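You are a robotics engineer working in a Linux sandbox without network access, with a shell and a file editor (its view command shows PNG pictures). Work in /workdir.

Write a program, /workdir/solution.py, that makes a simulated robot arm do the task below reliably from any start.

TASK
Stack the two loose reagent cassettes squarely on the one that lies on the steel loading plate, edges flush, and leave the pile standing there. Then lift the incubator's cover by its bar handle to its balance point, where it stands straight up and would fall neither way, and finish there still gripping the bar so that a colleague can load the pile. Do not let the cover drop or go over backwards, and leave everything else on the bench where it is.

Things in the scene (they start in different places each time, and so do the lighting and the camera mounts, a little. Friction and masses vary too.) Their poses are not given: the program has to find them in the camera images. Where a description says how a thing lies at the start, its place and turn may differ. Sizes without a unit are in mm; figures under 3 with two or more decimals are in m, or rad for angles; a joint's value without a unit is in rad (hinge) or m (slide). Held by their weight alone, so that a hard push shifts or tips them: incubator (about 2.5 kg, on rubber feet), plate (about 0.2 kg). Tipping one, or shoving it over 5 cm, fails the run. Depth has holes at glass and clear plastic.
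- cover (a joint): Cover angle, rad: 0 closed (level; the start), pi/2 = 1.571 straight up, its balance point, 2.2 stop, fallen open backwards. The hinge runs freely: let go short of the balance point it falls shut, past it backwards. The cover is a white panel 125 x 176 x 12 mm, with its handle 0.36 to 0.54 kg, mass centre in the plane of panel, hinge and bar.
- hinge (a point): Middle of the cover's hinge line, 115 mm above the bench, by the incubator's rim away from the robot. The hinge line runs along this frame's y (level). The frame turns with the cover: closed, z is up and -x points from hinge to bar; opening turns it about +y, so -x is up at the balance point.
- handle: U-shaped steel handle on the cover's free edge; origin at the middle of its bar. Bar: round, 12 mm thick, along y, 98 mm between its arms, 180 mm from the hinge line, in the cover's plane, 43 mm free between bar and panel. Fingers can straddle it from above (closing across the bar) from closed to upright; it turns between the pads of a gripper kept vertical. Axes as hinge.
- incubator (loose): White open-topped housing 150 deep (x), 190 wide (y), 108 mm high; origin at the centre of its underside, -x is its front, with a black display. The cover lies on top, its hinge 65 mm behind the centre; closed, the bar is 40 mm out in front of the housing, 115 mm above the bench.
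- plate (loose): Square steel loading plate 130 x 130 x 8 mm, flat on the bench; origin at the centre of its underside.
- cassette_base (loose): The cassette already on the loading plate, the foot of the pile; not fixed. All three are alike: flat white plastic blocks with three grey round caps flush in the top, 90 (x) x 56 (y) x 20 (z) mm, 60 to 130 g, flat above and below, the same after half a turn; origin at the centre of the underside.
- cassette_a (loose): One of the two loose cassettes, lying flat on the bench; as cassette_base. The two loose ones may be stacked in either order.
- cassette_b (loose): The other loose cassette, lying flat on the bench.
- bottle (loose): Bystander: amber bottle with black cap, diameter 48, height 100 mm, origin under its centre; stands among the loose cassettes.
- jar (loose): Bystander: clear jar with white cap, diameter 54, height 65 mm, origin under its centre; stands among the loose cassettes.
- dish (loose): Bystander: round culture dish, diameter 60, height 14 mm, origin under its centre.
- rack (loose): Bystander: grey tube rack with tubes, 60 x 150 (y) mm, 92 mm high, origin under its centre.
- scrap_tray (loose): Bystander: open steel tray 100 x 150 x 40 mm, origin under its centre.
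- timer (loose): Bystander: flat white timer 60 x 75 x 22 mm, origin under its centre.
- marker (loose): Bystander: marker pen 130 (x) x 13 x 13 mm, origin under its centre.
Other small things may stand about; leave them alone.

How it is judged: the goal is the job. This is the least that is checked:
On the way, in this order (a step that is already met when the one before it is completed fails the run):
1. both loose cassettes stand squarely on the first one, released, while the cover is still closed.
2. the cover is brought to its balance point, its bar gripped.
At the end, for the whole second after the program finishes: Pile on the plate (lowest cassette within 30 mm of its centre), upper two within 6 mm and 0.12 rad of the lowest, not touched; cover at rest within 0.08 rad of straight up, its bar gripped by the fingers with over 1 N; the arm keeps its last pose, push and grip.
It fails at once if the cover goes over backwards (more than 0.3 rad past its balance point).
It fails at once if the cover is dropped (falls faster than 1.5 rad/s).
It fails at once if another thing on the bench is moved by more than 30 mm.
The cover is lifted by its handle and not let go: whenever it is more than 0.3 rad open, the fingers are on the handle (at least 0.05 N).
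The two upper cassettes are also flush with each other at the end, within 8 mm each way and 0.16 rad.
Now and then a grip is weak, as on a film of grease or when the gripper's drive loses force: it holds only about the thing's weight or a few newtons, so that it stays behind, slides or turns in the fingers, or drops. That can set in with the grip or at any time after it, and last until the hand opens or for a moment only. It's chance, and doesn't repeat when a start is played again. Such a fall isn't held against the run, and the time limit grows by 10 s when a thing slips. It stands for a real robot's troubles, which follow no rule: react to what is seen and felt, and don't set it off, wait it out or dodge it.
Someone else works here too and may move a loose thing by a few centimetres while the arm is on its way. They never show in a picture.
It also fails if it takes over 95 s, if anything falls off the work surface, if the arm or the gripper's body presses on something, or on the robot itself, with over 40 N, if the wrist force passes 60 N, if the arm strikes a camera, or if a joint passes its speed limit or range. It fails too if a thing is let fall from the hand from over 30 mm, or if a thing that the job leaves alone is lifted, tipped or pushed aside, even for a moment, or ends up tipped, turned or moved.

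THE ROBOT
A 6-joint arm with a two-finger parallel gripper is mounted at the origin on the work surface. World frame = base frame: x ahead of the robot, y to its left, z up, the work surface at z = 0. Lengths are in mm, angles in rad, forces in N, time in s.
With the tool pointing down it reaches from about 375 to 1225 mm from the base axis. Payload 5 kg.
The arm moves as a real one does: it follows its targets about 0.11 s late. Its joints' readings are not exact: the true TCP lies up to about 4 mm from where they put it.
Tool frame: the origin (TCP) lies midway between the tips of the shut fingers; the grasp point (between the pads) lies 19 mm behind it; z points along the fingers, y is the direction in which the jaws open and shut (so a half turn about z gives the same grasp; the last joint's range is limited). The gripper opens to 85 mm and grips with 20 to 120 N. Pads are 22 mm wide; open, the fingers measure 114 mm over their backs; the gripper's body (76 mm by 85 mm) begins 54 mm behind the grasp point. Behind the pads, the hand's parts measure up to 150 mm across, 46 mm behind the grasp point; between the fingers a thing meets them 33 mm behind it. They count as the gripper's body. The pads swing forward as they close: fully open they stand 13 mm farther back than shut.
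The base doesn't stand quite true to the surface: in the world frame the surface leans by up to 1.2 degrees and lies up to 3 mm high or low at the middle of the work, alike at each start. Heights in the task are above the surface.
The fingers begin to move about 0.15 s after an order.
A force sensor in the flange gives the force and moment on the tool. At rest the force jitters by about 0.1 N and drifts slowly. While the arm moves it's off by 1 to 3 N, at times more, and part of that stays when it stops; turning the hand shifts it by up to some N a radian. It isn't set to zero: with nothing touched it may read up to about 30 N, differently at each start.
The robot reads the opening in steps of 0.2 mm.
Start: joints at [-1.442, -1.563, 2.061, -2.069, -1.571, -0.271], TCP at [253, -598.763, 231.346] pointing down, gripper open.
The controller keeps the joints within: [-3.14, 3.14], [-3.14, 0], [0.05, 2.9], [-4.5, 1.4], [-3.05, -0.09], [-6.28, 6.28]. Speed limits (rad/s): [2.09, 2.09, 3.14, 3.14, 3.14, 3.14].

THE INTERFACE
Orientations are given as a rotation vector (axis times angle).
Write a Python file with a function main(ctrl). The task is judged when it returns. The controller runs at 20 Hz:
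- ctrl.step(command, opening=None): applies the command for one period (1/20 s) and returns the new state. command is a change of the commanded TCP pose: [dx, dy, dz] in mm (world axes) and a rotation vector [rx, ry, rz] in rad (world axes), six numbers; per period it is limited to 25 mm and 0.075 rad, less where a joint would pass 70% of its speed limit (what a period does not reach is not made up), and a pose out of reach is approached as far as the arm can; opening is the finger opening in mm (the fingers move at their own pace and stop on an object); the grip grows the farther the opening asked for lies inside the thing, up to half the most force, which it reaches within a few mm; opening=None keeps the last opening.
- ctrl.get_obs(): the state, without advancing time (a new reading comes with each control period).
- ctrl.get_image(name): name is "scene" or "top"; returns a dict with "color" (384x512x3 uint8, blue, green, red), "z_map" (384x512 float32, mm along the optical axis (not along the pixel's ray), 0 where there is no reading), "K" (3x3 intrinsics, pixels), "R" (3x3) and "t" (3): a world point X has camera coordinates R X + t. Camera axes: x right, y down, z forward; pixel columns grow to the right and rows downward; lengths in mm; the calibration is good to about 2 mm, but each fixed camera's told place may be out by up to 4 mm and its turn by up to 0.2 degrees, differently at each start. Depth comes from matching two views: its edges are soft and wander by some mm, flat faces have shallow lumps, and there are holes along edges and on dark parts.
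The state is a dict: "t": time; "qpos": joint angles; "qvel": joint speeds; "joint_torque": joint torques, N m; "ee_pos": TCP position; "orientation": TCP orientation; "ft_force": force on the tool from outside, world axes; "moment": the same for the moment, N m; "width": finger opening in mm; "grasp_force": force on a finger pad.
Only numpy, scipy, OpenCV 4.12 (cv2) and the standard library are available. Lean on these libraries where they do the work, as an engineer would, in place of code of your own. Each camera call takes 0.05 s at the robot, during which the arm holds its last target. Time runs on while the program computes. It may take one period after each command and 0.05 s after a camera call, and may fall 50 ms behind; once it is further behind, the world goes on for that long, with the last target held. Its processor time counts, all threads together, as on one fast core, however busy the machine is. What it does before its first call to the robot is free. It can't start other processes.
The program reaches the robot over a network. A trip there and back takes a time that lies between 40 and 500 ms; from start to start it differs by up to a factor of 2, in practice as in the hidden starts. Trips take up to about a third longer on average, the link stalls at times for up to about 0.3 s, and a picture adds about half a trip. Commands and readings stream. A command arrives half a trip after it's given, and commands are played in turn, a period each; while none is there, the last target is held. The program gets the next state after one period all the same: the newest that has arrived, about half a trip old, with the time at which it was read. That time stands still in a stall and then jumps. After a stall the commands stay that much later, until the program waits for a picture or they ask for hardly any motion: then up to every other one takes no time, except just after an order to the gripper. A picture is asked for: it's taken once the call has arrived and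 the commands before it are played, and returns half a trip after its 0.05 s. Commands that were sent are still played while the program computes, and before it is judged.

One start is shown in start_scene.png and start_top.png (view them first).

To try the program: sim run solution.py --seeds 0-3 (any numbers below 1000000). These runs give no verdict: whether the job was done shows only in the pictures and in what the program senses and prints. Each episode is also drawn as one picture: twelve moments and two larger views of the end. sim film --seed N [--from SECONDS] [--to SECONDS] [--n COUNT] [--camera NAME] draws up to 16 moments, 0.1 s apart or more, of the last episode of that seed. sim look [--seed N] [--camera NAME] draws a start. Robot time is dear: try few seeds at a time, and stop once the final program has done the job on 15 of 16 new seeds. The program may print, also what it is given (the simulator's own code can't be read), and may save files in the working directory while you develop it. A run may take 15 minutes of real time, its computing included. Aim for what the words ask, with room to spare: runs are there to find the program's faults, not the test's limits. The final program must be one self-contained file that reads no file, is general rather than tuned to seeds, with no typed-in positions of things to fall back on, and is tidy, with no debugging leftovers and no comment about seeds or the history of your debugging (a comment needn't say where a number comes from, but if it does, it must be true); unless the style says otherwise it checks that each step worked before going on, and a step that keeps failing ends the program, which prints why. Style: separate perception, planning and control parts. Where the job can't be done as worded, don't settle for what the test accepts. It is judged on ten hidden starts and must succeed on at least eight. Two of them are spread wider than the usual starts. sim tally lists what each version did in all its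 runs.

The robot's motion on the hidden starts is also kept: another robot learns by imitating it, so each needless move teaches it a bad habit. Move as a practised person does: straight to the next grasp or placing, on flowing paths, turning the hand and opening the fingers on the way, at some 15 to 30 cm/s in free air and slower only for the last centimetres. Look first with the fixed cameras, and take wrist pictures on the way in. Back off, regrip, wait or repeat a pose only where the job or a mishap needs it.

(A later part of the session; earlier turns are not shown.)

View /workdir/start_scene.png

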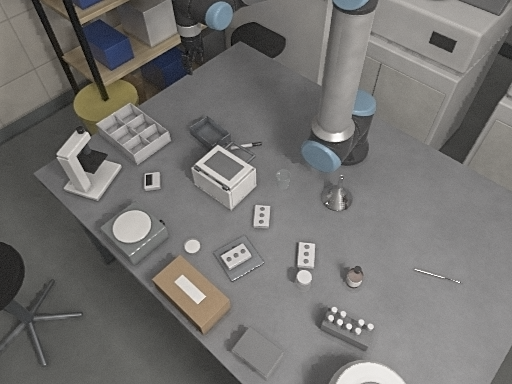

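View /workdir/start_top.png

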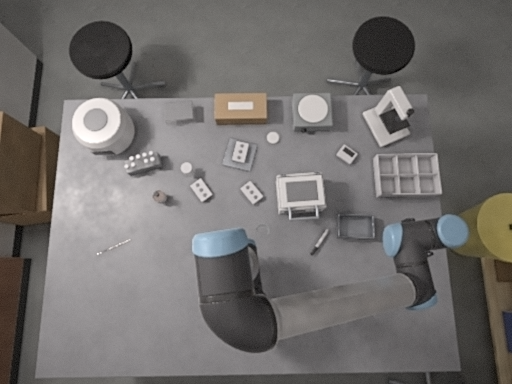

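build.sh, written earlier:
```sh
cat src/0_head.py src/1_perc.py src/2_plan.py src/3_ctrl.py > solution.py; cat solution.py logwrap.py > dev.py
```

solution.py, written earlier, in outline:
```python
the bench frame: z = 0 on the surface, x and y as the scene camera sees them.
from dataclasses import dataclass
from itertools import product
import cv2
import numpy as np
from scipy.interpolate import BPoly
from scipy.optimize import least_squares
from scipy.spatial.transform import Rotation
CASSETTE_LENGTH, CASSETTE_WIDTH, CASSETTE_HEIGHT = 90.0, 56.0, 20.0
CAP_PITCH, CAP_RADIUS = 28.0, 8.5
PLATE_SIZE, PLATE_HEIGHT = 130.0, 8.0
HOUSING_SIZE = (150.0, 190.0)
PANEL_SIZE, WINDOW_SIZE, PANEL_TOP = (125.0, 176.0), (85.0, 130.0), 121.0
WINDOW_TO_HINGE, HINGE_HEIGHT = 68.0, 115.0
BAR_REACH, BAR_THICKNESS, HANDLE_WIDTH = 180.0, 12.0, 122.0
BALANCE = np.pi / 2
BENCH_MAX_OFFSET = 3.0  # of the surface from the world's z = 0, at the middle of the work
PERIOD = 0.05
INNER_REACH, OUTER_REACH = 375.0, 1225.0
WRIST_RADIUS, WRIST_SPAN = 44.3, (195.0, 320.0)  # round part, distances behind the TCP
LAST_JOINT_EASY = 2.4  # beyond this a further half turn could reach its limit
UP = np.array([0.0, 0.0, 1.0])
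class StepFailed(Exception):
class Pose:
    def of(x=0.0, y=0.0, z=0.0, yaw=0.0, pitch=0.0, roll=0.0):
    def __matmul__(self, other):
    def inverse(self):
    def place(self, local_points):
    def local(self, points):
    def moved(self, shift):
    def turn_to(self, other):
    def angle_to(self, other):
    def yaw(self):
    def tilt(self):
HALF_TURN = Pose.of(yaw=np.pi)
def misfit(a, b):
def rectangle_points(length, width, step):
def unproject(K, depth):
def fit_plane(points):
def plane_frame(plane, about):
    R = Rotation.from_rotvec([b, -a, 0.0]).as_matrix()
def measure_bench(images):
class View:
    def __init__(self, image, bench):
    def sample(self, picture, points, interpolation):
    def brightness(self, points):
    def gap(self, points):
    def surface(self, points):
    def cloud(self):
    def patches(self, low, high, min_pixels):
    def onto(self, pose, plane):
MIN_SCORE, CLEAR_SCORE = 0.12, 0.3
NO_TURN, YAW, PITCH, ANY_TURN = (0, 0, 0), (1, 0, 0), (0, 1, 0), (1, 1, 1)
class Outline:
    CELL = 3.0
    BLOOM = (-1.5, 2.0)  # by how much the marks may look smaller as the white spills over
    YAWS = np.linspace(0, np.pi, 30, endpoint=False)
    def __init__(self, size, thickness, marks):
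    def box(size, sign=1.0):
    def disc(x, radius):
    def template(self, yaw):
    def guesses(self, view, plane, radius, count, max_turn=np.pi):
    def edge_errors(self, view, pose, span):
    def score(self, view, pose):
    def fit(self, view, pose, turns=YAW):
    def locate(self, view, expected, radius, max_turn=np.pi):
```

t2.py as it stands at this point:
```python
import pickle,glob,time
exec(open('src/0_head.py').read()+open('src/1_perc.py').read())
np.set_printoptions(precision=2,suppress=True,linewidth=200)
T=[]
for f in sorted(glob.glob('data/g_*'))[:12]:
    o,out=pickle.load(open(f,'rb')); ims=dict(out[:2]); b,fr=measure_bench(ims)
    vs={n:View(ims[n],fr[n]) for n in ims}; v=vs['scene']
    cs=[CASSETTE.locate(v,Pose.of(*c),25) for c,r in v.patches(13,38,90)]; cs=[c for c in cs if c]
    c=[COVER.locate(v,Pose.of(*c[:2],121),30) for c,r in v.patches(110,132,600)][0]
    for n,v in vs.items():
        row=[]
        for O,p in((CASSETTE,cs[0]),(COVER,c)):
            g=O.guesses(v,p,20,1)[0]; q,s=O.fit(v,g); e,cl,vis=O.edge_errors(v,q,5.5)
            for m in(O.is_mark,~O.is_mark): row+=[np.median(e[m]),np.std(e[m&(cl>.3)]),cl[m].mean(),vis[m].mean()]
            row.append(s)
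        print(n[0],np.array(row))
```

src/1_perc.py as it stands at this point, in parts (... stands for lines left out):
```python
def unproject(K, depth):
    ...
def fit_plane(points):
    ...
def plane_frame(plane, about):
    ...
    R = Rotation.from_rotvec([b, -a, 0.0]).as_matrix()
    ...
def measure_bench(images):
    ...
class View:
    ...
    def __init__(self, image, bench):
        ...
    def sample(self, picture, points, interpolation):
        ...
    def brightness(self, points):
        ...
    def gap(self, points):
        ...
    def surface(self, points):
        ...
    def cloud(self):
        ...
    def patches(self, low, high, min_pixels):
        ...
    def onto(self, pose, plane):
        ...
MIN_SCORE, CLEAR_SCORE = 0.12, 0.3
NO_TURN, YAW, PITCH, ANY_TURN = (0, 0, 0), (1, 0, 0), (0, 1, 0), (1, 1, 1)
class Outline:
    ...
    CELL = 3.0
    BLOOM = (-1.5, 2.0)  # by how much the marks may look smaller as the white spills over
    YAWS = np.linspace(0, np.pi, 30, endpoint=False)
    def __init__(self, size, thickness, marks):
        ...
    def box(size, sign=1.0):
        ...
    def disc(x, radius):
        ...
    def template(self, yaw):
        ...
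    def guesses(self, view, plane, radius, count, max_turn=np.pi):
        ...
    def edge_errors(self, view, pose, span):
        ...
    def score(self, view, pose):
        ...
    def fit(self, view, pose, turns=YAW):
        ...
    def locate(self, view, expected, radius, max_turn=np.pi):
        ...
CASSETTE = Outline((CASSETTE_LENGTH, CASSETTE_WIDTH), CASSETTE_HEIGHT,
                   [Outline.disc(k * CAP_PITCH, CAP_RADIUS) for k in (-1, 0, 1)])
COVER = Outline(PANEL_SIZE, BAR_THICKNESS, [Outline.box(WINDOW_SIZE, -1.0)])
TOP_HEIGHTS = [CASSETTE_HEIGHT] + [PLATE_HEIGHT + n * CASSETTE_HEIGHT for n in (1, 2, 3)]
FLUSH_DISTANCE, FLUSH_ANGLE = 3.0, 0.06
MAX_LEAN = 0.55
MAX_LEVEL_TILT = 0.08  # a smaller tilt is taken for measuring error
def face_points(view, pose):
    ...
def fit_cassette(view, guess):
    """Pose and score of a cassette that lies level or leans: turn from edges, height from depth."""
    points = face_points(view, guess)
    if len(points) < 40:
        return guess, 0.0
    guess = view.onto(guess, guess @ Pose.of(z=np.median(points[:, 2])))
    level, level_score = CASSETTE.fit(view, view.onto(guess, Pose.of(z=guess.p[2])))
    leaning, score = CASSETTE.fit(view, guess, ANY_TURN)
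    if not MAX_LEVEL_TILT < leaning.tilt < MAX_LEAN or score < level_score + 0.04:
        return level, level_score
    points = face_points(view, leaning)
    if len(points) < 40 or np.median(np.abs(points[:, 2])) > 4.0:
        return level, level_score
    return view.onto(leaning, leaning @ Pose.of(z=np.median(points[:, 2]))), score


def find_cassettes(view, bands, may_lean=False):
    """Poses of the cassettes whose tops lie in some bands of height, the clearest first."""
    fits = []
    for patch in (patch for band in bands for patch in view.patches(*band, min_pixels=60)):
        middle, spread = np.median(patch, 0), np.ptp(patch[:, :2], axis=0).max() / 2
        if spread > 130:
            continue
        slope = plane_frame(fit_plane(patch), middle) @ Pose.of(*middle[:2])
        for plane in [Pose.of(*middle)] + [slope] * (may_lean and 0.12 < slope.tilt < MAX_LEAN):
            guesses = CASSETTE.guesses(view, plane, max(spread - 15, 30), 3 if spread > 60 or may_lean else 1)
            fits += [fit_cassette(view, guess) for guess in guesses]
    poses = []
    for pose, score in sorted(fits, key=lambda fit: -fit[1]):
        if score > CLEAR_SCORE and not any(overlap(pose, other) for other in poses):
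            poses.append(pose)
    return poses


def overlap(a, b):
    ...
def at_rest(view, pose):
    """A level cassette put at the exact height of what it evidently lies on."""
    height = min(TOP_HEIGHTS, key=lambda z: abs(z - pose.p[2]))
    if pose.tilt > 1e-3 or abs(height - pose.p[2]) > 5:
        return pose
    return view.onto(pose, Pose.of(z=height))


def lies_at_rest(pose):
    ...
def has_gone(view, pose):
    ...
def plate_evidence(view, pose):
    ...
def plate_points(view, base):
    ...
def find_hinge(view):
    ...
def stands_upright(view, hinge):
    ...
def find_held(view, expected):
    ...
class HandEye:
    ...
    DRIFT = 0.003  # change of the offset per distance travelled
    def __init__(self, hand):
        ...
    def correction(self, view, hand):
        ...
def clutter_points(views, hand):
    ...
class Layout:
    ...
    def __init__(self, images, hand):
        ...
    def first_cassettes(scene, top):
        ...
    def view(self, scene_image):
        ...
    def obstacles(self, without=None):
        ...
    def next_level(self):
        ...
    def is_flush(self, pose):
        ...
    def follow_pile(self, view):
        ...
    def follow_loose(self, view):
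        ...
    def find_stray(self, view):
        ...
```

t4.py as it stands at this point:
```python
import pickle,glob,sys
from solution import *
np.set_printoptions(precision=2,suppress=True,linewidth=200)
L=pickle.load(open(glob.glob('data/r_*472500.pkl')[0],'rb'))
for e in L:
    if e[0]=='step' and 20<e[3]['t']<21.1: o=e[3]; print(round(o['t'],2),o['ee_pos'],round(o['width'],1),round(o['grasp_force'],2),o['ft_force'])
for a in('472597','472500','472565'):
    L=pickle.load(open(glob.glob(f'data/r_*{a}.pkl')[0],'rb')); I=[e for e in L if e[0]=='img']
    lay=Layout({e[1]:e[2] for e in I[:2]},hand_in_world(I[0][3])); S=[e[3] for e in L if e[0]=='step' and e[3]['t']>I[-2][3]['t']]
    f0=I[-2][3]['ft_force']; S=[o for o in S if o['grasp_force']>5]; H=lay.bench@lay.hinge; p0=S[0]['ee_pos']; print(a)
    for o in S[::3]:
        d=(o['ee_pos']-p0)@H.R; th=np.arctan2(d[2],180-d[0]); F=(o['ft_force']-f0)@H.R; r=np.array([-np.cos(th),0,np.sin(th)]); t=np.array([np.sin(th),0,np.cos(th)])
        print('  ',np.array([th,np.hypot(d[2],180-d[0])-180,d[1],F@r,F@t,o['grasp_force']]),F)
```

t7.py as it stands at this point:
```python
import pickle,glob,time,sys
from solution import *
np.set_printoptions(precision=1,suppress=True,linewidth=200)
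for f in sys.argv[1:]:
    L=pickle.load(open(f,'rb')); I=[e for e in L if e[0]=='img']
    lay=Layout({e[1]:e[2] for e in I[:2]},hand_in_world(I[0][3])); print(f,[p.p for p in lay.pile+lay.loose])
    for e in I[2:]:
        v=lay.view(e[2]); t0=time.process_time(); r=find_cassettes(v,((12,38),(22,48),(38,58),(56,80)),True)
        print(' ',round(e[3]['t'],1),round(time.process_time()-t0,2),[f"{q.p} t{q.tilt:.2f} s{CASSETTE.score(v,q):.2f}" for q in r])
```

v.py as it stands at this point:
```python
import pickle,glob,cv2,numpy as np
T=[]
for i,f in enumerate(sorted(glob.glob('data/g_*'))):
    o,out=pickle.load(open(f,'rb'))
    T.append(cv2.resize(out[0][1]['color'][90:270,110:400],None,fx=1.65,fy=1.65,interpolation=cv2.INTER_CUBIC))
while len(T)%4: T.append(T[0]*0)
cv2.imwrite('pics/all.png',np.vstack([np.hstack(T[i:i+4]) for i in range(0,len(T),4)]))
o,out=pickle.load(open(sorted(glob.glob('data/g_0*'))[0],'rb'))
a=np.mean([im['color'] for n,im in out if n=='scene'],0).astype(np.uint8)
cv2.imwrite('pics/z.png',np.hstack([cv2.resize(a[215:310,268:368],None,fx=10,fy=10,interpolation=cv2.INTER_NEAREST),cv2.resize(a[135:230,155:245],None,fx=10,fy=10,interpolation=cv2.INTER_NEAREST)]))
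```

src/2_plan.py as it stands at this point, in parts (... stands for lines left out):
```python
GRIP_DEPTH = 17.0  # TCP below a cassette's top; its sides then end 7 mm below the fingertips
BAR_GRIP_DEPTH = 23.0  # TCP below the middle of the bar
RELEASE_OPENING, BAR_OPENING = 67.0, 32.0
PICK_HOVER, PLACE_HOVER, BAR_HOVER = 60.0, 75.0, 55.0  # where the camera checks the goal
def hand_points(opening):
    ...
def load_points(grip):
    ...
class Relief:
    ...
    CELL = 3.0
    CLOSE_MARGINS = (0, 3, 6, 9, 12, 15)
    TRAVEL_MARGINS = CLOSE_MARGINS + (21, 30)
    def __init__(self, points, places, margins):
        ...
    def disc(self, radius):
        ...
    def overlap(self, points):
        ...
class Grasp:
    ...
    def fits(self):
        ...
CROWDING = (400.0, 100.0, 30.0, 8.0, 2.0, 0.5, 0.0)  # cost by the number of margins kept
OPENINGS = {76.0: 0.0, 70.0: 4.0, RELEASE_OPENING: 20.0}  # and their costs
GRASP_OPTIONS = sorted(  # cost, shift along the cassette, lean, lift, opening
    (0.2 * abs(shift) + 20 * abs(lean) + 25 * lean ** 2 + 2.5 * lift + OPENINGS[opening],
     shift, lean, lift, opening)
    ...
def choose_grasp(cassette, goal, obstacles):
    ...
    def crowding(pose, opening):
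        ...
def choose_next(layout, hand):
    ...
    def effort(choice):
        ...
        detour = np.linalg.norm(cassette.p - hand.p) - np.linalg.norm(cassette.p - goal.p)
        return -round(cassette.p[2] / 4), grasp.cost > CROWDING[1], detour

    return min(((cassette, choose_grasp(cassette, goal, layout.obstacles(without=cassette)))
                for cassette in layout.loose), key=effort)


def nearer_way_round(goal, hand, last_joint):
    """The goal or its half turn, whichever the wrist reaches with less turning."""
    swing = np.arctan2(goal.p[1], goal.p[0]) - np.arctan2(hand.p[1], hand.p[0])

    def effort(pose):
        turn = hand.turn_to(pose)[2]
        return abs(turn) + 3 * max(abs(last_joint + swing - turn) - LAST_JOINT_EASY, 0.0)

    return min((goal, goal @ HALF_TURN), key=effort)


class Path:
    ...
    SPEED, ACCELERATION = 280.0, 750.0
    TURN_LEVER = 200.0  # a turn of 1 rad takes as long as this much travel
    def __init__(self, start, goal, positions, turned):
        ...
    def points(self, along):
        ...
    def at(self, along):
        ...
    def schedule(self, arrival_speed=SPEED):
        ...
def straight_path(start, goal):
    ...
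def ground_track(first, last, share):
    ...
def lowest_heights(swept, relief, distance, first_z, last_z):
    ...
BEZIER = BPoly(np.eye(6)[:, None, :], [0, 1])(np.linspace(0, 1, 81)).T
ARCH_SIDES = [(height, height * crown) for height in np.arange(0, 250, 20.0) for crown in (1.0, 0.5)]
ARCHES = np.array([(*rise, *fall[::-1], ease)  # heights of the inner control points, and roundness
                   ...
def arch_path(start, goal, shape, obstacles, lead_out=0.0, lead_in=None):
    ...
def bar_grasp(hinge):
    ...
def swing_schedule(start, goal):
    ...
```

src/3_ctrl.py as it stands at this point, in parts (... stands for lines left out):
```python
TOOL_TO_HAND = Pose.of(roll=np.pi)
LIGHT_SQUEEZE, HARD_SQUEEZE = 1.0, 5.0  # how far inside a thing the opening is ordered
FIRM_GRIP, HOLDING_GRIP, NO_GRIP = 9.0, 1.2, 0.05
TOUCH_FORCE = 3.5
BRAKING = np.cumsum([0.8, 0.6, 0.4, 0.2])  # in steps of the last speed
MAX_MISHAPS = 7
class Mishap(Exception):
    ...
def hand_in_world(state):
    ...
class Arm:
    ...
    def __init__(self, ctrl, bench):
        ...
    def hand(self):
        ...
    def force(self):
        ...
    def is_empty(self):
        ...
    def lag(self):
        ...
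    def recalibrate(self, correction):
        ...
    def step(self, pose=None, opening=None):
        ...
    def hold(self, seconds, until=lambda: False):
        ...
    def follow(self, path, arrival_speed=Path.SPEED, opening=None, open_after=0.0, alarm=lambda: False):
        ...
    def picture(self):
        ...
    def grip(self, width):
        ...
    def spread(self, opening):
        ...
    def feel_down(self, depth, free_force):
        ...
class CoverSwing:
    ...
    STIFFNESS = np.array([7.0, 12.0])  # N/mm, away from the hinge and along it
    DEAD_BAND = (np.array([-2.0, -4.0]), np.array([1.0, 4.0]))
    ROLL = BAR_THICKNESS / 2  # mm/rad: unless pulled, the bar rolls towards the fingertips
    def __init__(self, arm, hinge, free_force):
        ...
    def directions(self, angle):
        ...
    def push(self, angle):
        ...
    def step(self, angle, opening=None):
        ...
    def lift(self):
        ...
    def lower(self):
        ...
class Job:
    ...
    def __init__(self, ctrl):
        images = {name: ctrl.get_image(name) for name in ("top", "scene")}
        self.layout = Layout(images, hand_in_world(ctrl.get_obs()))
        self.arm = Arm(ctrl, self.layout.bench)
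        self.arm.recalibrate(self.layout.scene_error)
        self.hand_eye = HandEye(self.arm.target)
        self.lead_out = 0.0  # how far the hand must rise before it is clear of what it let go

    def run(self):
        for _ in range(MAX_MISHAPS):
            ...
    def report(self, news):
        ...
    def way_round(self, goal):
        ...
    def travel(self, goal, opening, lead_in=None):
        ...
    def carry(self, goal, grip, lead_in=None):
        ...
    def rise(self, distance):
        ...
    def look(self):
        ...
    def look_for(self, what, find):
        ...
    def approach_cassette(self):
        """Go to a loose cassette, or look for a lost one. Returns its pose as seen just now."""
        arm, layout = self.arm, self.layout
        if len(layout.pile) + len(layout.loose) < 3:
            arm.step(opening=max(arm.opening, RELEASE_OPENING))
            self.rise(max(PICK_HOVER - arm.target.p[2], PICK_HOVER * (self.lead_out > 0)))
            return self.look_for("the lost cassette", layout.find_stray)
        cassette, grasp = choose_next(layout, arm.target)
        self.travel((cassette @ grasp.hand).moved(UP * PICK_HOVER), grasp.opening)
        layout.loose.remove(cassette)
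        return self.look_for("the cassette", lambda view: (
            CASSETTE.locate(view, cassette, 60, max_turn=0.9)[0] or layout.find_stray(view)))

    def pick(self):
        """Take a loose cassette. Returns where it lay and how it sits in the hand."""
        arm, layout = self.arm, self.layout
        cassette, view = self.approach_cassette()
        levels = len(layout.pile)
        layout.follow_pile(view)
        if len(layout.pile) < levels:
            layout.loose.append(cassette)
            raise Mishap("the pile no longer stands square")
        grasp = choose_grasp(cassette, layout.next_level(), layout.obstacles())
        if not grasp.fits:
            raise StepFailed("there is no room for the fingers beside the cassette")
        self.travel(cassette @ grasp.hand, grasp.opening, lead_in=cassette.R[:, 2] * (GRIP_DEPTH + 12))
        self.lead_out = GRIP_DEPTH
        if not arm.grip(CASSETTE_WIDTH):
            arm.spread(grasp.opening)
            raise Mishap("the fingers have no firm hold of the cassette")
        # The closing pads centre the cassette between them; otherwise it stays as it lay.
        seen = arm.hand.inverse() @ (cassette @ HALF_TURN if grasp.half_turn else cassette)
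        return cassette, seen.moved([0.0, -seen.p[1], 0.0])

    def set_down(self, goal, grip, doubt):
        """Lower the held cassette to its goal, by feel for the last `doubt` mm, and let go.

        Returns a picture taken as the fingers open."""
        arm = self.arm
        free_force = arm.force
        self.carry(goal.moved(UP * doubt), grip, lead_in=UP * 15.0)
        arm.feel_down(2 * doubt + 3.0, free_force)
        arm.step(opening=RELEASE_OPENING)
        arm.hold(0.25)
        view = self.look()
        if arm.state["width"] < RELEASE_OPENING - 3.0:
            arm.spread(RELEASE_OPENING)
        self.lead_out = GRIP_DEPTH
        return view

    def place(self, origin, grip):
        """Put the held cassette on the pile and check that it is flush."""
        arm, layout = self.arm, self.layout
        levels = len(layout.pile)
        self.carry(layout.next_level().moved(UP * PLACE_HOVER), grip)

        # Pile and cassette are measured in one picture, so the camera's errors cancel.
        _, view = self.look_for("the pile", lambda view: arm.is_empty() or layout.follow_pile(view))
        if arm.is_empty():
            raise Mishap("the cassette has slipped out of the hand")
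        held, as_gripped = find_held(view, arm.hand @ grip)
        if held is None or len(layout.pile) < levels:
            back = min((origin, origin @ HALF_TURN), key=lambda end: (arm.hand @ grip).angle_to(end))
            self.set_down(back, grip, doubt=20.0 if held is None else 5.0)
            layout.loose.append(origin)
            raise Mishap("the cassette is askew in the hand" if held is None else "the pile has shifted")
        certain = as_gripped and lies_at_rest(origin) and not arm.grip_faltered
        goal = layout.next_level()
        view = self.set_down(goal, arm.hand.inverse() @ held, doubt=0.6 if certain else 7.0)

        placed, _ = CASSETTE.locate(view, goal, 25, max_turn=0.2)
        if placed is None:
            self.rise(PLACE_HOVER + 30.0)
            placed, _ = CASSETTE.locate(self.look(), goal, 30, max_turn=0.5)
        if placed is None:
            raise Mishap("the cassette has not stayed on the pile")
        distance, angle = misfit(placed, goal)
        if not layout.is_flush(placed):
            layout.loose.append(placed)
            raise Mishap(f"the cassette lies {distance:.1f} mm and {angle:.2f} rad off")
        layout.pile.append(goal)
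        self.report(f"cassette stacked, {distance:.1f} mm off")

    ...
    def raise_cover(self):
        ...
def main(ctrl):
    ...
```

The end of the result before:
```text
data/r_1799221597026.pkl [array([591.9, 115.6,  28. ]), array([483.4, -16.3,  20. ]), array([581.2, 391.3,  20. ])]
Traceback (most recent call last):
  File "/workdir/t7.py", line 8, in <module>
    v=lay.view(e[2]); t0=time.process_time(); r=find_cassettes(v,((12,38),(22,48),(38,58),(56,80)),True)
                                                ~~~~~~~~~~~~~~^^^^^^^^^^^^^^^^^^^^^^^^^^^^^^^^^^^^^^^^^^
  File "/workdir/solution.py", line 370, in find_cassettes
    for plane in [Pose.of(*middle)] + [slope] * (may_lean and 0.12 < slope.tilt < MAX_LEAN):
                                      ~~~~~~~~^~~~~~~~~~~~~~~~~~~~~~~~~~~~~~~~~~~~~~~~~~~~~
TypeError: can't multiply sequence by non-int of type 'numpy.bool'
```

```bash
cd /workdir; python3 - <<'E'
s=open('src/1_perc.py').read()
s=s.replace('''        for plane in [Pose.of(*middle)] + [slope] * (may_lean and 0.12 < slope.tilt < MAX_LEAN):
''','''        planes = [Pose.of(*middle)] + ([slope] if may_lean and 0.12 < slope.tilt < MAX_LEAN else [])
        for plane in planes:
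''')
open('src/1_perc.py','w').write(s)
E
sh build.sh; python3 t7.py data/r_1799221597026.pkl data/r_1799221596922.pkl data/r_1799221507397.pkl
```

```text
data/r_1799221597026.pkl [array([591.9, 115.6,  28. ]), array([483.4, -16.3,  20. ]), array([581.2, 391.3,  20. ])]
  4.2 0.96 ['[581.1 391.1  19.9] t0.00 s0.78', '[592.4 115.7  28.5] t0.00 s0.75', '[483.1 -16.8  19.3] t0.00 s0.61']
  7.5 0.79 ['[580.6 391.   18.8] t0.00 s0.77', '[592.9 115.3  28.6] t0.00 s0.36']
  7.8 0.71 ['[581.1 391.2  19.7] t0.00 s0.89', '[582.3 106.2  50.7] t0.00 s0.43']
  9.2 0.89 ['[581.3 391.2  20.4] t0.00 s0.78', '[581.5 105.5  48.9] t0.00 s0.58']
data/r_1799221596922.pkl [array([610. , -20.2,  28. ]), array([565.2, 181.1,  20. ]), array([557. , 309.3,  20. ])]
  5.0 0.87 ['[609.4 -20.8  26.7] t0.00 s0.80', '[564.3 180.4  17.8] t0.00 s0.77']
  8.5 0.6 ['[564.9 180.9  19.3] t0.00 s0.77', '[611.7 -20.3  29.8] t0.00 s0.32']
  9.8 0.71 ['[584.9  67.6  22.9] t0.11 s0.82', '[610.2 -24.5  26.6] t0.00 s0.78', '[564.5 180.6  18.2] t0.00 s0.77']
  13.4 0.64 ['[564.8 180.8  19.1] t0.00 s0.77', '[611.8 -22.4  30.4] t0.00 s0.55']
  17.2 0.75 ['[564.9 180.9  19.2] t0.00 s0.77', '[611.9 -22.8  49. ] t0.00 s0.60']
  19.2 0.54 ['[611.8 -23.   48.2] t0.00 s0.85', '[564.9 180.8  19.5] t0.00 s0.60']
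  22.2 0.63 ['[589.1 108.7  19.6] t0.00 s0.75', '[613.  -21.6  51.5] t0.00 s0.59']
  25.8 0.61 ['[612.6 -22.2  50.2] t0.00 s0.61']
  27.7 0.63 ['[610.3 -23.6  68.2] t0.00 s0.33']
  30.3 0.83 ['[610.7 -23.4  68.1] t0.00 s0.85']
data/r_1799221507397.pkl [array([578.1, 192.7,  28. ]), array([534.1, 397.1,  20. ]), array([415.1, 320.7,  20. ])]
  5.3 0.65 ['[533.9 397.1  19.4] t0.00 s0.84', '[577.6 192.4  26.8] t0.00 s0.76', '[397.2 293.7  19. ] t0.00 s0.51']
  8.8 0.64 ['[533.7 397.   19.1] t0.00 s0.84', '[580.4 194.3  31.2] t0.00 s0.34']
  10.9 0.53 ['[533.9 397.1  19.5] t0.00 s0.83', '[579.3 192.2  49.2] t0.00 s0.31']
  12.8 0.69 ['[578.7 192.4  47.1] t0.00 s0.81', '[535.8 397.5  23.6] t0.00 s0.46']
  16.4 0.58 ['[581.5 194.5  53. ] t0.00 s0.34']
  18.6 0.59 []
  21.4 0.9 ['[578.2 192.2  66.3] t0.00 s0.85']
  26.5 0.78 ['[578.6 192.5  67. ] t0.00 s0.85']
```

```bash
cd /workdir; sed -i 's/abs(height - pose.p\[2\]) > 5:/abs(height - pose.p[2]) > 6:/' src/1_perc.py; sh build.sh; cat dev.py inject.py > inj.py; cat >> inj.py <<'E'
def PLAN(rng, k, want):
    if want > 50 and k in (1, 3): return (int(rng.integers(12, 46)), 8, 58.)
    if want < 20 and not hasattr(PLAN, 'done'):
        PLAN.done = 1; return (1, 30, 15.)
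E
sim run inj.py --seeds 15-18 | grep -v 'locate z\|held \['
```

```text
seed 15: ran (38.44 s, 2.08 s of it while the program computed)
  peaks (forces smoothed over 0.04 s; joint_speed as a share of its limit): {'wrist_N': 17.26, 'joint_speed': 0.43}
  printed:
      [0.8] grasp [-20.   0. -17.] 0.0 76.0 18
       INJECT 7.7 (30, 8, 58.0) [595. 113. 106.]
    8.3 s: the cassette has slipped out of the hand
      [13.2] touch -0.3 of 4.2 F 5.1
    13.8 s: cassette stacked, 0.4 mm off
      [13.8] grasp [-20.   0. -17.] 0.0 76.0 18
      [16.2] pile 2 [0.92 1.41 0.71]
      [16.2] grasp [-20.   0. -17.] 0.0 76.0 18
       INJECT 18.8 (24, 8, 58.0) [595. 294. 124.]
    19.3 s: the cassette has slipped out of the hand
      [19.6] grasp [-28.   0. -17.] 0.0 70.0 15
      [24.8] touch -0.4 of 4.2 F 8.6
    25.4 s: cassette stacked, 1.5 mm off
      [27.9] pile 3 [1.48 1.8  0.78]
       INJECT 29.4 (1, 30, 15.0) [ 398. -152.   93.]
      [30.6] upright False give [-0.37  0.  ] Fmin [-0.74 -0.37 -3.03] Fmax [ 4.36  0.16 -0.29] Fend [-0.74  0.05 -0.71]
    31.0 s: the grip on the bar has failed
      [31.9] pile 3 [1.49 1.83 0.77]
      [37.0] upright True give [1.48 0.  ] Fmin [-11.88  -1.37  -9.66] Fmax [4.72 1.03 5.77] Fend [-2.51  0.39  2.94]
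    37.0 s: cover upright, held with 44 N
    LOG data/r_1799221732562.pkl
seed 16: ran (12.37 s, 1.67 s of it while the program computed)
  peaks (forces smoothed over 0.04 s; joint_speed as a share of its limit): {'wrist_N': 7.2, 'joint_speed': 0.31}; upsets: ['cassette_a was moved 20 mm at 3.8 s']
  printed:
       INJECT 6.5 (15, 8, 58.0) [567.  47.  46.]
    7.1 s: the cassette has slipped out of the hand
    7.5 s: the lost cassette is out of sight
    9.1 s: the lost cassette is out of sight
    10.6 s: the lost cassette is out of sight
    Stopped: the lost cassette is not to be found.
    LOG data/r_1799221732303.pkl
seed 17: ran (28.88 s, 1.93 s of it while the program computed)
  peaks (forces smoothed over 0.04 s; joint_speed as a share of its limit): {'wrist_N': 17.6, 'joint_speed': 0.41}
  printed:
       INJECT 7.0 (17, 8, 58.0) [520. 220.  47.]
    7.5 s: the cassette has slipped out of the hand
      [13.2] touch -0.3 of 4.2 F 6.4
    13.7 s: cassette stacked, 0.4 mm off
      [16.4] pile 2 [0.53 0.84 0.82]
       INJECT 19.8 (41, 8, 58.0) [627.  89. 139.]
    20.3 s: the cassette has slipped out of the hand
      [25.9] touch -4.9 of 13.0 F 7.1
    26.4 s: the pile has shifted
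      [26.4] grasp [28.   0.  -9.4] 0.4 76.0 686
      [26.4] grasp [  0.   0. -13.] 0.0 76.0 469
      [27.4] grasp [  0.   0. -13.] 0.0 76.0 469
    Stopped: there is no room for the fingers beside the cassette.
    LOG data/r_1799221732369.pkl
seed 18: ran (41.64 s, 2.92 s of it while the program computed)
  peaks (forces smoothed over 0.04 s; joint_speed as a share of its limit): {'wrist_N': 12.59, 'joint_speed': 0.42}; upsets: ['cassette_a was moved 35 mm at 4.1 s']
  printed:
      [0.6] grasp [-28.    0.  -13.4] 0.4 70.0 35
       INJECT 7.0 (19, 8, 58.0) [600. 106.  85.]
    7.5 s: the cassette has slipped out of the hand
      [11.0] grip False 55.1 0
    11.4 s: the fingers have no firm hold of the cassette
      [12.4] grasp [  0.   0. -13.] 0.0 70.0 23
      [17.3] touch -0.5 of 4.2 F 5.6
    17.8 s: cassette stacked, 1.2 mm off
      [17.8] grasp [-28.   0. -17.] 0.0 76.0 13
      [20.1] pile 2 [1.48 1.11 0.7 ]
      [20.1] grasp [-28.   0. -17.] 0.0 76.0 12
       INJECT 23.5 (40, 8, 58.0) [655. 120. 147.]
    23.9 s: the cassette has slipped out of the hand
      [28.7] touch -0.6 of 4.2 F 7.5
    29.2 s: cassette stacked, 0.4 mm off
      [31.8] pile 3 [0.42 0.18 0.72]
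       INJECT 33.3 (1, 30, 15.0) [ 466. -141.   95.]
      [34.4] upright False give [-0.44  0.  ] Fmin [ 0.23 -0.5  -2.08] Fmax [ 4.88  0.41 -0.01] Fend [ 0.92  0.03 -0.28]
    34.8 s: the grip on the bar has failed
      [35.6] pile 3 [0.42 0.24 0.71]
      [40.2] upright True give [0.56 0.  ] Fmin [-5.55 -2.97 -3.43] Fmax [5.75 1.94 2.91] Fend [-1.84 -0.62  0.43]
    40.2 s: cover upright, held with 42 N
    LOG data/r_1799221732457.pkl
seed 15 drawn, picture: /workdir/pics/film_42_15.png
seed 16 drawn, picture: /workdir/pics/film_42_16.png
seed 17 drawn, picture: /workdir/pics/film_42_17.png
seed 18 drawn, picture: /workdir/pics/film_42_18.png
4 run
```

```bash
cd /workdir; cat > t8.py <<'E'
import pickle,glob,sys
from solution import *
np.set_printoptions(precision=1,suppress=True,linewidth=200)
T=[]
for spec in sys.argv[1:]:
    a,ts=spec.split(':')
    L=pickle.load(open(glob.glob(f'data/r_*{a}.pkl')[0],'rb')); I=[e for e in L if e[0]=='img']
    lay=Layout({e[1]:e[2] for e in I[:2]},hand_in_world(I[0][3]))
    for t in map(float,ts.split(',')):
        e=min(I[1:],key=lambda e:abs(e[3]['t']-t)); v=lay.view(e[2]); h=lay.bench.inverse()@hand_in_world(e[3])
        c=v.K@v.camera.local(lay.pile[0].p+[-40,30,0]); c=(c[:2]/c[2]).astype(int)-48
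        im=cv2.resize(e[2]['color'][c[1]:c[1]+96,c[0]:c[0]+96],None,fx=5,fy=5,interpolation=cv2.INTER_CUBIC)
        r=find_cassettes(v,((12,38),(22,48),(38,58),(56,80)),True); print(a,t,h.p,[f"{q.p} t{q.tilt:.2f} s{CASSETTE.score(v,q):.2f}" for q in r])
        for p in r:
            uv=v.camera.local(p.place(CASSETTE.points))@v.K.T; uv=uv[:,:2]/uv[:,2:]
            for q in (uv-c+.5)*5: cv2.circle(im,tuple(q.astype(int)),1,(0,200,0),-1)
        cv2.putText(im,f'{a} {t}',(3,15),0,.55,(0,255,255)); T.append(im)
while len(T)%4: T.append(T[0]*0)
cv2.imwrite('pics/z.png',np.vstack([np.hstack(T[i:i+4]) for i in range(0,len(T),4)]))
E
python3 t8.py 732303:0,5,7.5,10.6 732369:16.4,20.5,23.5,27.4 732457:0,5.3,8,12.4
```

View /workdir/pics/z.png

```text
732303 0.0 [ 256.7 -601.9  229.3] ['[517.7 256.3  18.9] t0.00 s0.90', '[546.4  44.8  18.8] t0.00 s0.82', '[683.1 100.3  28.2] t0.00 s0.76']
732303 5.0 [544.   40.8  63.2] ['[537.8 252.8  20.1] t0.00 s0.80', '[545.6  44.1  17. ] t0.00 s0.76', '[682.9 100.1  27.8] t0.00 s0.76']
732303 7.5 [680.9  92.3 112.6] ['[537.6 252.8  19.9] t0.00 s0.86', '[684.  100.2  28.6] t0.00 s0.69']
732303 10.6 [681.3  92.3 292.4] ['[537.7 252.8  20.1] t0.00 s0.85', '[683.7  99.9  27.4] t0.00 s0.74']
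732369 16.4 [555.4 376.6  63.3] ['[648.9  14.2  47.8] t0.00 s0.82', '[556.4 379.3  20.1] t0.00 s0.78']
732369 20.5 [648.   12.6 126.1] ['[655.4  28.5  67.2] t0.00 s0.56']
732369 23.5 [647.6  12.  126.1] ['[653.7  21.7  46.9] t0.00 s0.42']
732369 27.4 [654.7  26.6 114.8] []
732457 0.0 [ 257.1 -601.5  227.1] ['[517.1 118.8  17.9] t0.00 s0.88', '[715.4  97.7  27.2] t0.00 s0.88', '[491.2 258.   19.2] t0.00 s0.85']
732457 5.3 [515.7 116.7  63.1] ['[715.2  97.6  27. ] t0.00 s0.71', '[501.7 291.7  21.1] t0.11 s0.67', '[517.5 119.4  19.7] t0.00 s0.65']
732457 8.0 [713.6  92.6 107.4] ['[500.7 291.2  18.9] t0.09 s0.69', '[711.3  65.4  46.9] t0.16 s0.56', '[718.6  98.9  35. ] t0.00 s0.40']
732457 12.4 [709.6  61.5  90. ] ['[501.2 291.5  20. ] t0.10 s0.68', '[715.9  96.6  27.2] t0.00 s0.66', '[714.6   9.   19.7] t0.00 s0.53']
```

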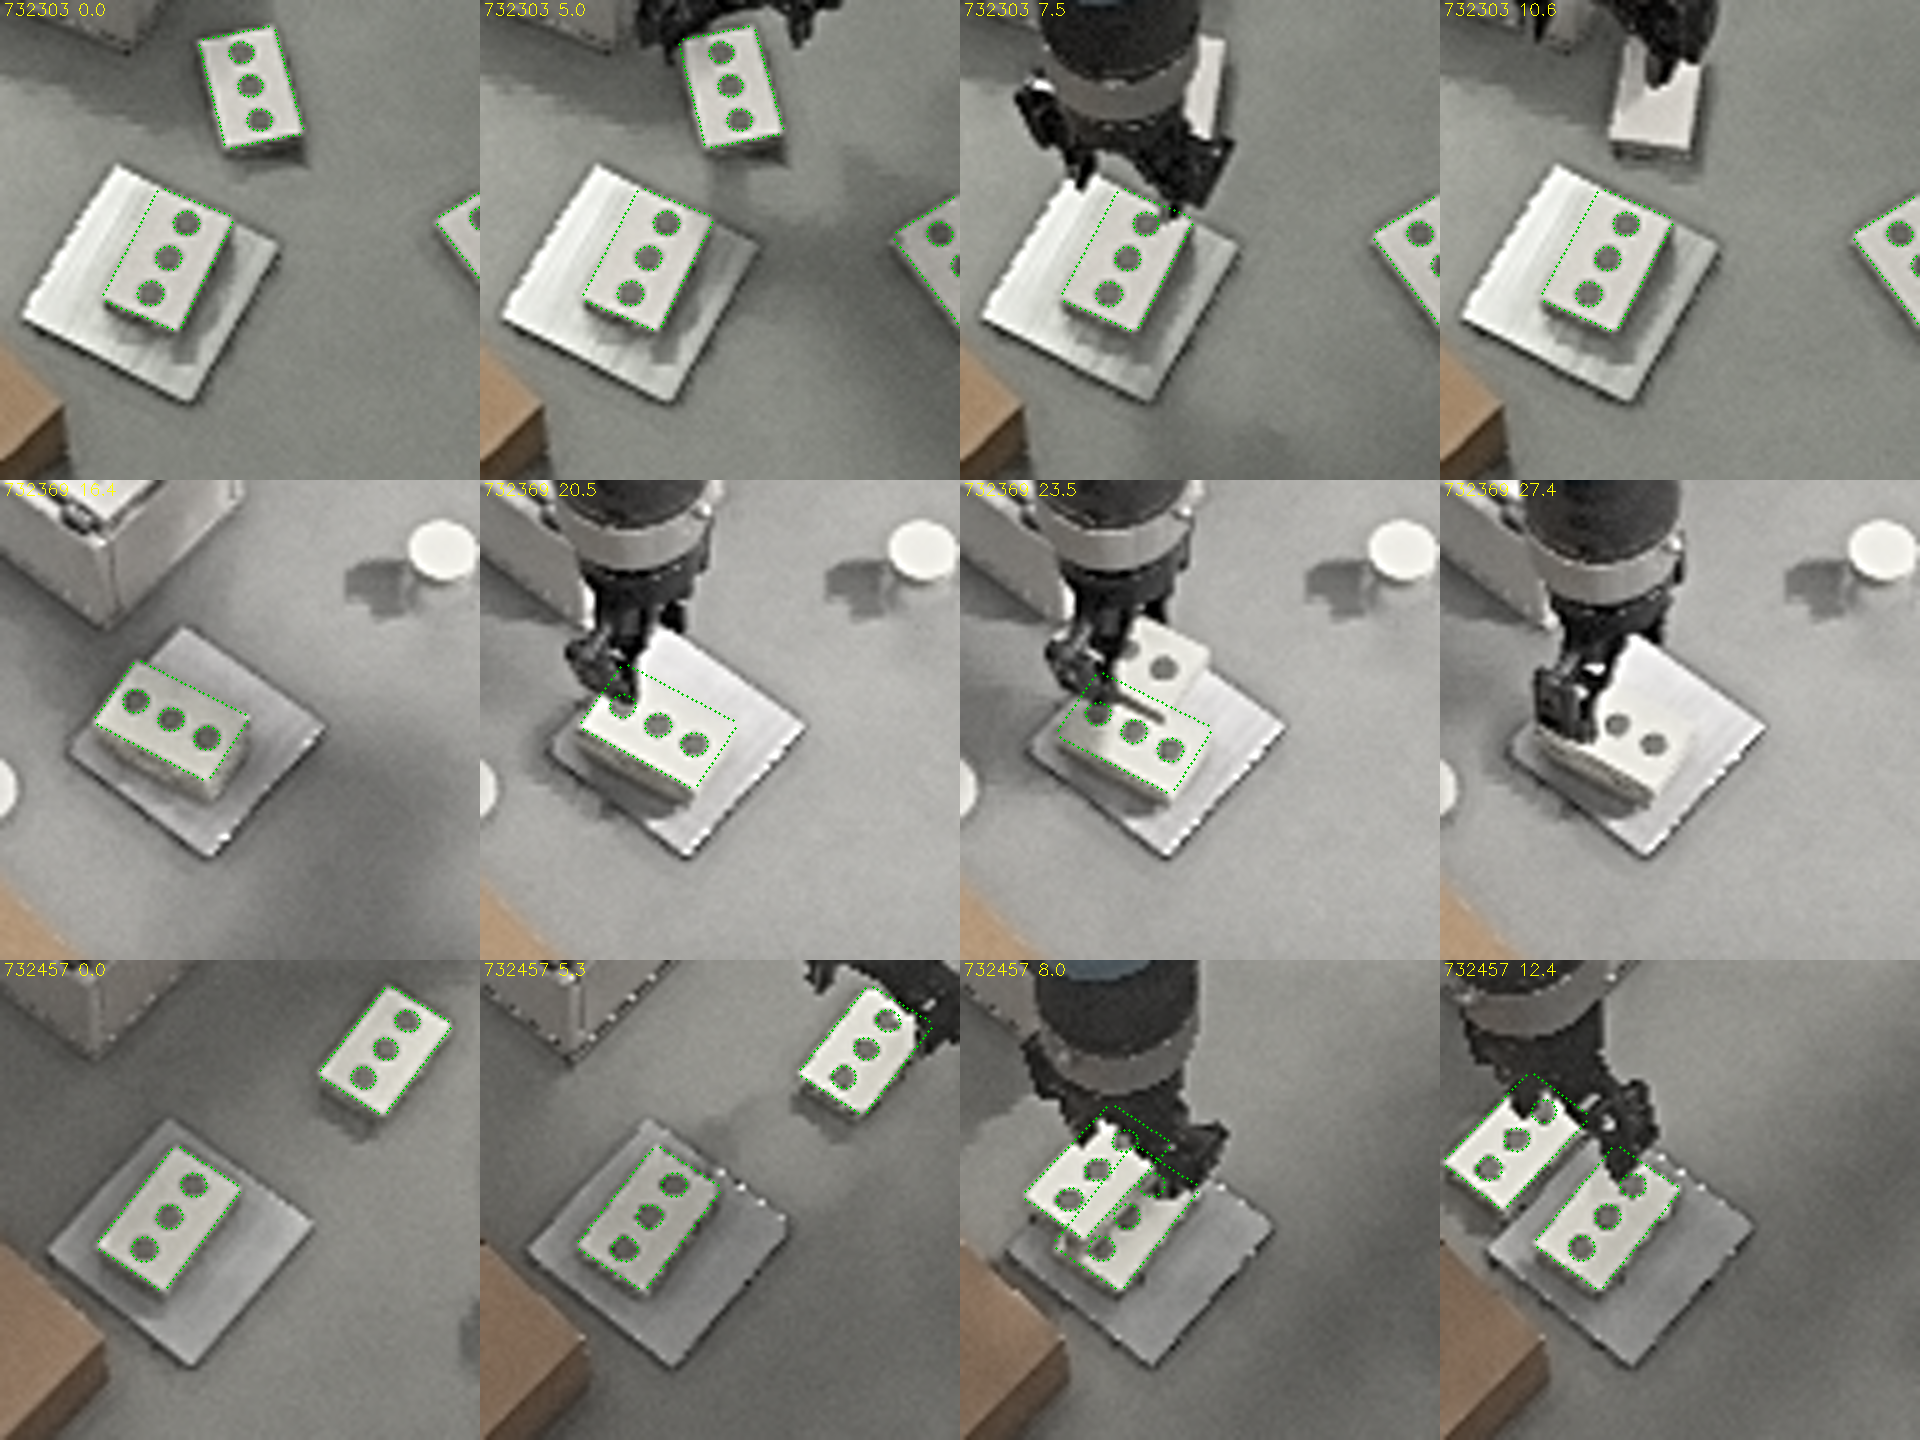

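```bash
cd /workdir; python3 - <<'E'
s=open('src/1_perc.py').read()
s=s.replace('''    if not MAX_LEVEL_TILT < leaning.tilt < MAX_LEAN or score < level_score + 0.04:
''','''    raised = leaning.p[2] > CASSETTE_HEIGHT + 15 * leaning.tilt  # it cannot lean into the bench
    if not (raised and MAX_LEVEL_TILT < leaning.tilt < MAX_LEAN and score > level_score + 0.04):
''')
open('src/1_perc.py','w').write(s)
s=open('src/2_plan.py').read()
s=s.replace('''def nearer_way_round''','''def choose_parking(spots, held, grip, obstacles):
    """Of the places that cassettes were taken from, the one with most room to put one back."""
    relief = Relief(obstacles, [spot.p for spot in spots], Relief.CLOSE_MARGINS)
    shape = np.vstack([hand_points(RELEASE_OPENING), load_points(grip)])

    def effort(spot):
        overlap = relief.overlap((spot @ grip.inverse()).place(shape))
        return CROWDING[np.sum(overlap <= 0)] + 3 * held.angle_to(spot)

    return min(spots + [spot @ HALF_TURN for spot in spots], key=effort)


def nearer_way_round''')
open('src/2_plan.py','w').write(s)
s=open('src/3_ctrl.py').read()
s=s.replace('''            back = min((origin, origin @ HALF_TURN), key=lambda end: (arm.hand @ grip).angle_to(end))
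            self.set_down(back, grip, doubt=20.0 if held is None else 5.0)
            layout.loose.append(origin)
''','''            spot = choose_parking(self.vacated, arm.hand @ grip, grip, layout.obstacles())
            self.set_down(spot, grip, doubt=20.0 if held is None else 7.0)
            layout.loose.append(spot)
''')
s=s.replace('''what it let go

''','''what it let go
        self.vacated = []  # places on the bench that cassettes were taken from

''')
s=s.replace('''        self.lead_out = GRIP_DEPTH
        if not arm.grip(CASSETTE_WIDTH):''','''        self.lead_out = GRIP_DEPTH
        if np.isclose(cassette.p[2], CASSETTE_HEIGHT):
            self.vacated.append(cassette)
        if not arm.grip(CASSETTE_WIDTH):''')
s=s.replace('''            return self.look_for("the lost cassette", layout.find_stray)
''','''            layout.loose.append(self.look_for("the lost cassette", layout.find_stray)[0])
''').replace('''"""Go to a loose cassette, or look for a lost one. Returns its pose as seen just now."""''','''"""Go to a loose cassette, finding any lost one first. Returns its pose as seen from there."""''')
open('src/3_ctrl.py','w').write(s)
E
sh build.sh; cat dev.py inject.py > inj.py; cat >> inj.py <<'E'
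def PLAN(rng, k, want):
    if want > 50 and k == 1: return (int(rng.integers(14, 24)), 1, 56.15)
_lean = [o for o in GRASP_OPTIONS if abs(o[2]) == .4 and abs(o[1]) >= 20]; _all = GRASP_OPTIONS
_fp = Layout.follow_pile
def _follow(s, view):
    global GRASP_OPTIONS
    if len(s.pile) == 2:
        GRASP_OPTIONS = _lean
        if not s.loose and not hasattr(s, 'faked'):
            s.faked = getattr(s, 'faked', 0); s.cnt = 0
        if hasattr(s, 'cnt'):
            s.cnt += 1
            if s.cnt == 2: s.loose.append(s.pile.pop()); GRASP_OPTIONS = _all; return True
    return _fp(s, view)
Layout.follow_pile = _follow
_lift = CoverSwing.lift
def _l(s):
    r = _lift(s)
    if not hasattr(PLAN, 'l'): PLAN.l = 1; return False
    return r
CoverSwing.lift = _l
E
sim run inj.py --seeds 19-20
```

```text
seed 19: ran (60.58 s, 1.72 s of it while the program computed)
  peaks (forces smoothed over 0.04 s; joint_speed as a share of its limit): {'wrist_N': 29.4, 'joint_speed': 0.6}
  printed:
       INJECT 6.5 (20, 1, 56.15) [469. -17. 119.]
    7.0 s: the cassette has slipped out of the hand
    7.2 s: the lost cassette is out of sight
      [13.1] held [-0.47 -1.35  0.  ] True pitch 0.084 score 0.28 dz 2.2
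      [16.1] touch -7.3 of 17.0 F 5.1
    16.6 s: cassette stacked, 1.5 mm off
      [19.0] pile 2 [1.47 0.13 0.76]
      [19.0] grasp [-20.    0.  -13.4] 0.4 76.0 28
      [22.6] held [ 1.74 -0.66 -0.  ] True pitch 0.027 score 0.55 dz 0.9
      [27.1] touch -7.5 of 17.0 F 6.3
    27.7 s: the pile has shifted
      [27.7] grasp [  0.    0.  -13.4] 0.4 76.0 46
      [30.0] locate z 48 [1.4  0.   0.46]
      [30.0] locate z 28 None
      [32.4] held [ 0.29  0.52 -0.  ] True pitch 0.035 score 0.32 dz -0.5
      [33.8] touch -0.5 of 4.2 F 8.3
    34.3 s: cassette stacked, 0.8 mm off
      [36.7] locate z 20 [2.9  0.   0.67]
      [36.7] pile 2 [0.55 1.26 0.77]
      [36.7] grasp [-20.    0.  -13.4] 0.4 76.0 28
      [40.6] held [ 0.97 -0.27 -0.  ] True pitch 0.003 score 0.67 dz 0.1
      [41.8] touch 0.5 of 4.2 F 11.5
    42.3 s: cassette stacked, 0.2 mm off
      [44.4] pile 3 [0.28 0.51 0.76]
      [49.0] upright True give [1.2  0.13] Fmin [-8.07 -0.64 -4.8 ] Fmax [1.86 5.87 2.99] Fend [-2.41  3.96 -0.07]
      [53.0] touch -1.6 of 30.0 F 6.5
    53.4 s: the grip on the bar has failed
      [54.3] pile 3 [0.24 0.33 0.77]
      [59.2] upright True give [1.55 0.  ] Fmin [-10.06  -2.53  -6.26] Fmax [8.81 3.38 6.31] Fend [-2.56 -1.27  1.42]
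    59.2 s: cover upright, held with 42 N
    LOG data/r_1799221862656.pkl
seed 20: ran (59.69 s, 1.94 s of it while the program computed)
  peaks (forces smoothed over 0.04 s; joint_speed as a share of its limit): {'wrist_N': 26.04, 'joint_speed': 0.51}; upsets: ['cassette_a was moved 26 mm at 3.4 s']
  printed:
      [4.7] locate z 20 [26.68  0.    0.5 ]
       INJECT 7.1 (19, 1, 56.15) [407. 178.  61.]
    7.8 s: the cassette has slipped out of the hand
    8.3 s: the lost cassette is out of sight
      [9.7] grasp [  0.   0. -17.] 0.0 76.0 102
      [11.2] locate z 28 None
      [13.6] held [ 0.87 -0.42  0.  ] True pitch 0.035 score 0.42 dz -2.0
      [15.1] touch -0.6 of 4.2 F 8.5
    15.6 s: cassette stacked, 1.0 mm off
      [17.4] pile 2 [0.81 0.64 0.73]
      [17.4] grasp [-20.    0.  -13.4] 0.4 76.0 26
      [21.0] held [-1.16 -0.93 -0.  ] True pitch 0.004 score 0.77 dz 2.2
      [25.3] touch -7.9 of 17.0 F 7.0
    25.8 s: the pile has shifted
      [25.8] grasp [ 10.    0.  -15.2] 0.2 76.0 38
      [27.9] locate z 28 None
      [30.5] locate z 28 [1.53 0.   0.34]
      [30.5] held [ 0.89 -0.61  0.  ] True pitch 0.018 score 0.43 dz -2.2
      [32.1] touch -0.5 of 4.2 F 8.5
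    32.6 s: cassette stacked, 0.7 mm off
      [34.8] pile 2 [0.72 0.74 0.74]
      [34.8] grasp [-20.    0.  -13.4] 0.4 76.0 25
      [38.6] held [-0.4  -0.76 -0.  ] True pitch 0.004 score 0.77 dz 0.7
      [40.1] touch -0.6 of 4.2 F 6.6
    40.7 s: cassette stacked, 1.0 mm off
      [43.2] pile 3 [0.92 0.56 0.77]
      [48.0] upright True give [ 1.7 -0. ] Fmin [-9.64 -4.36 -4.84] Fmax [7.47 0.51 6.1 ] Fend [-2.24 -3.5   0.39]
      [52.2] touch -3.4 of 30.0 F 6.7
    52.6 s: the grip on the bar has failed
      [53.5] pile 3 [0.92 0.7  0.76]
      [58.3] upright True give [2.12 0.  ] Fmin [-9.32 -6.2  -4.86] Fmax [9.19 1.64 7.77] Fend [-2.43 -3.65 -0.14]
    58.3 s: cover upright, held with 41 N
    LOG data/r_1799221862985.pkl
seed 19 drawn, picture: /workdir/pics/film_44_19.png
seed 20 drawn, picture: /workdir/pics/film_44_20.png
2 run
```

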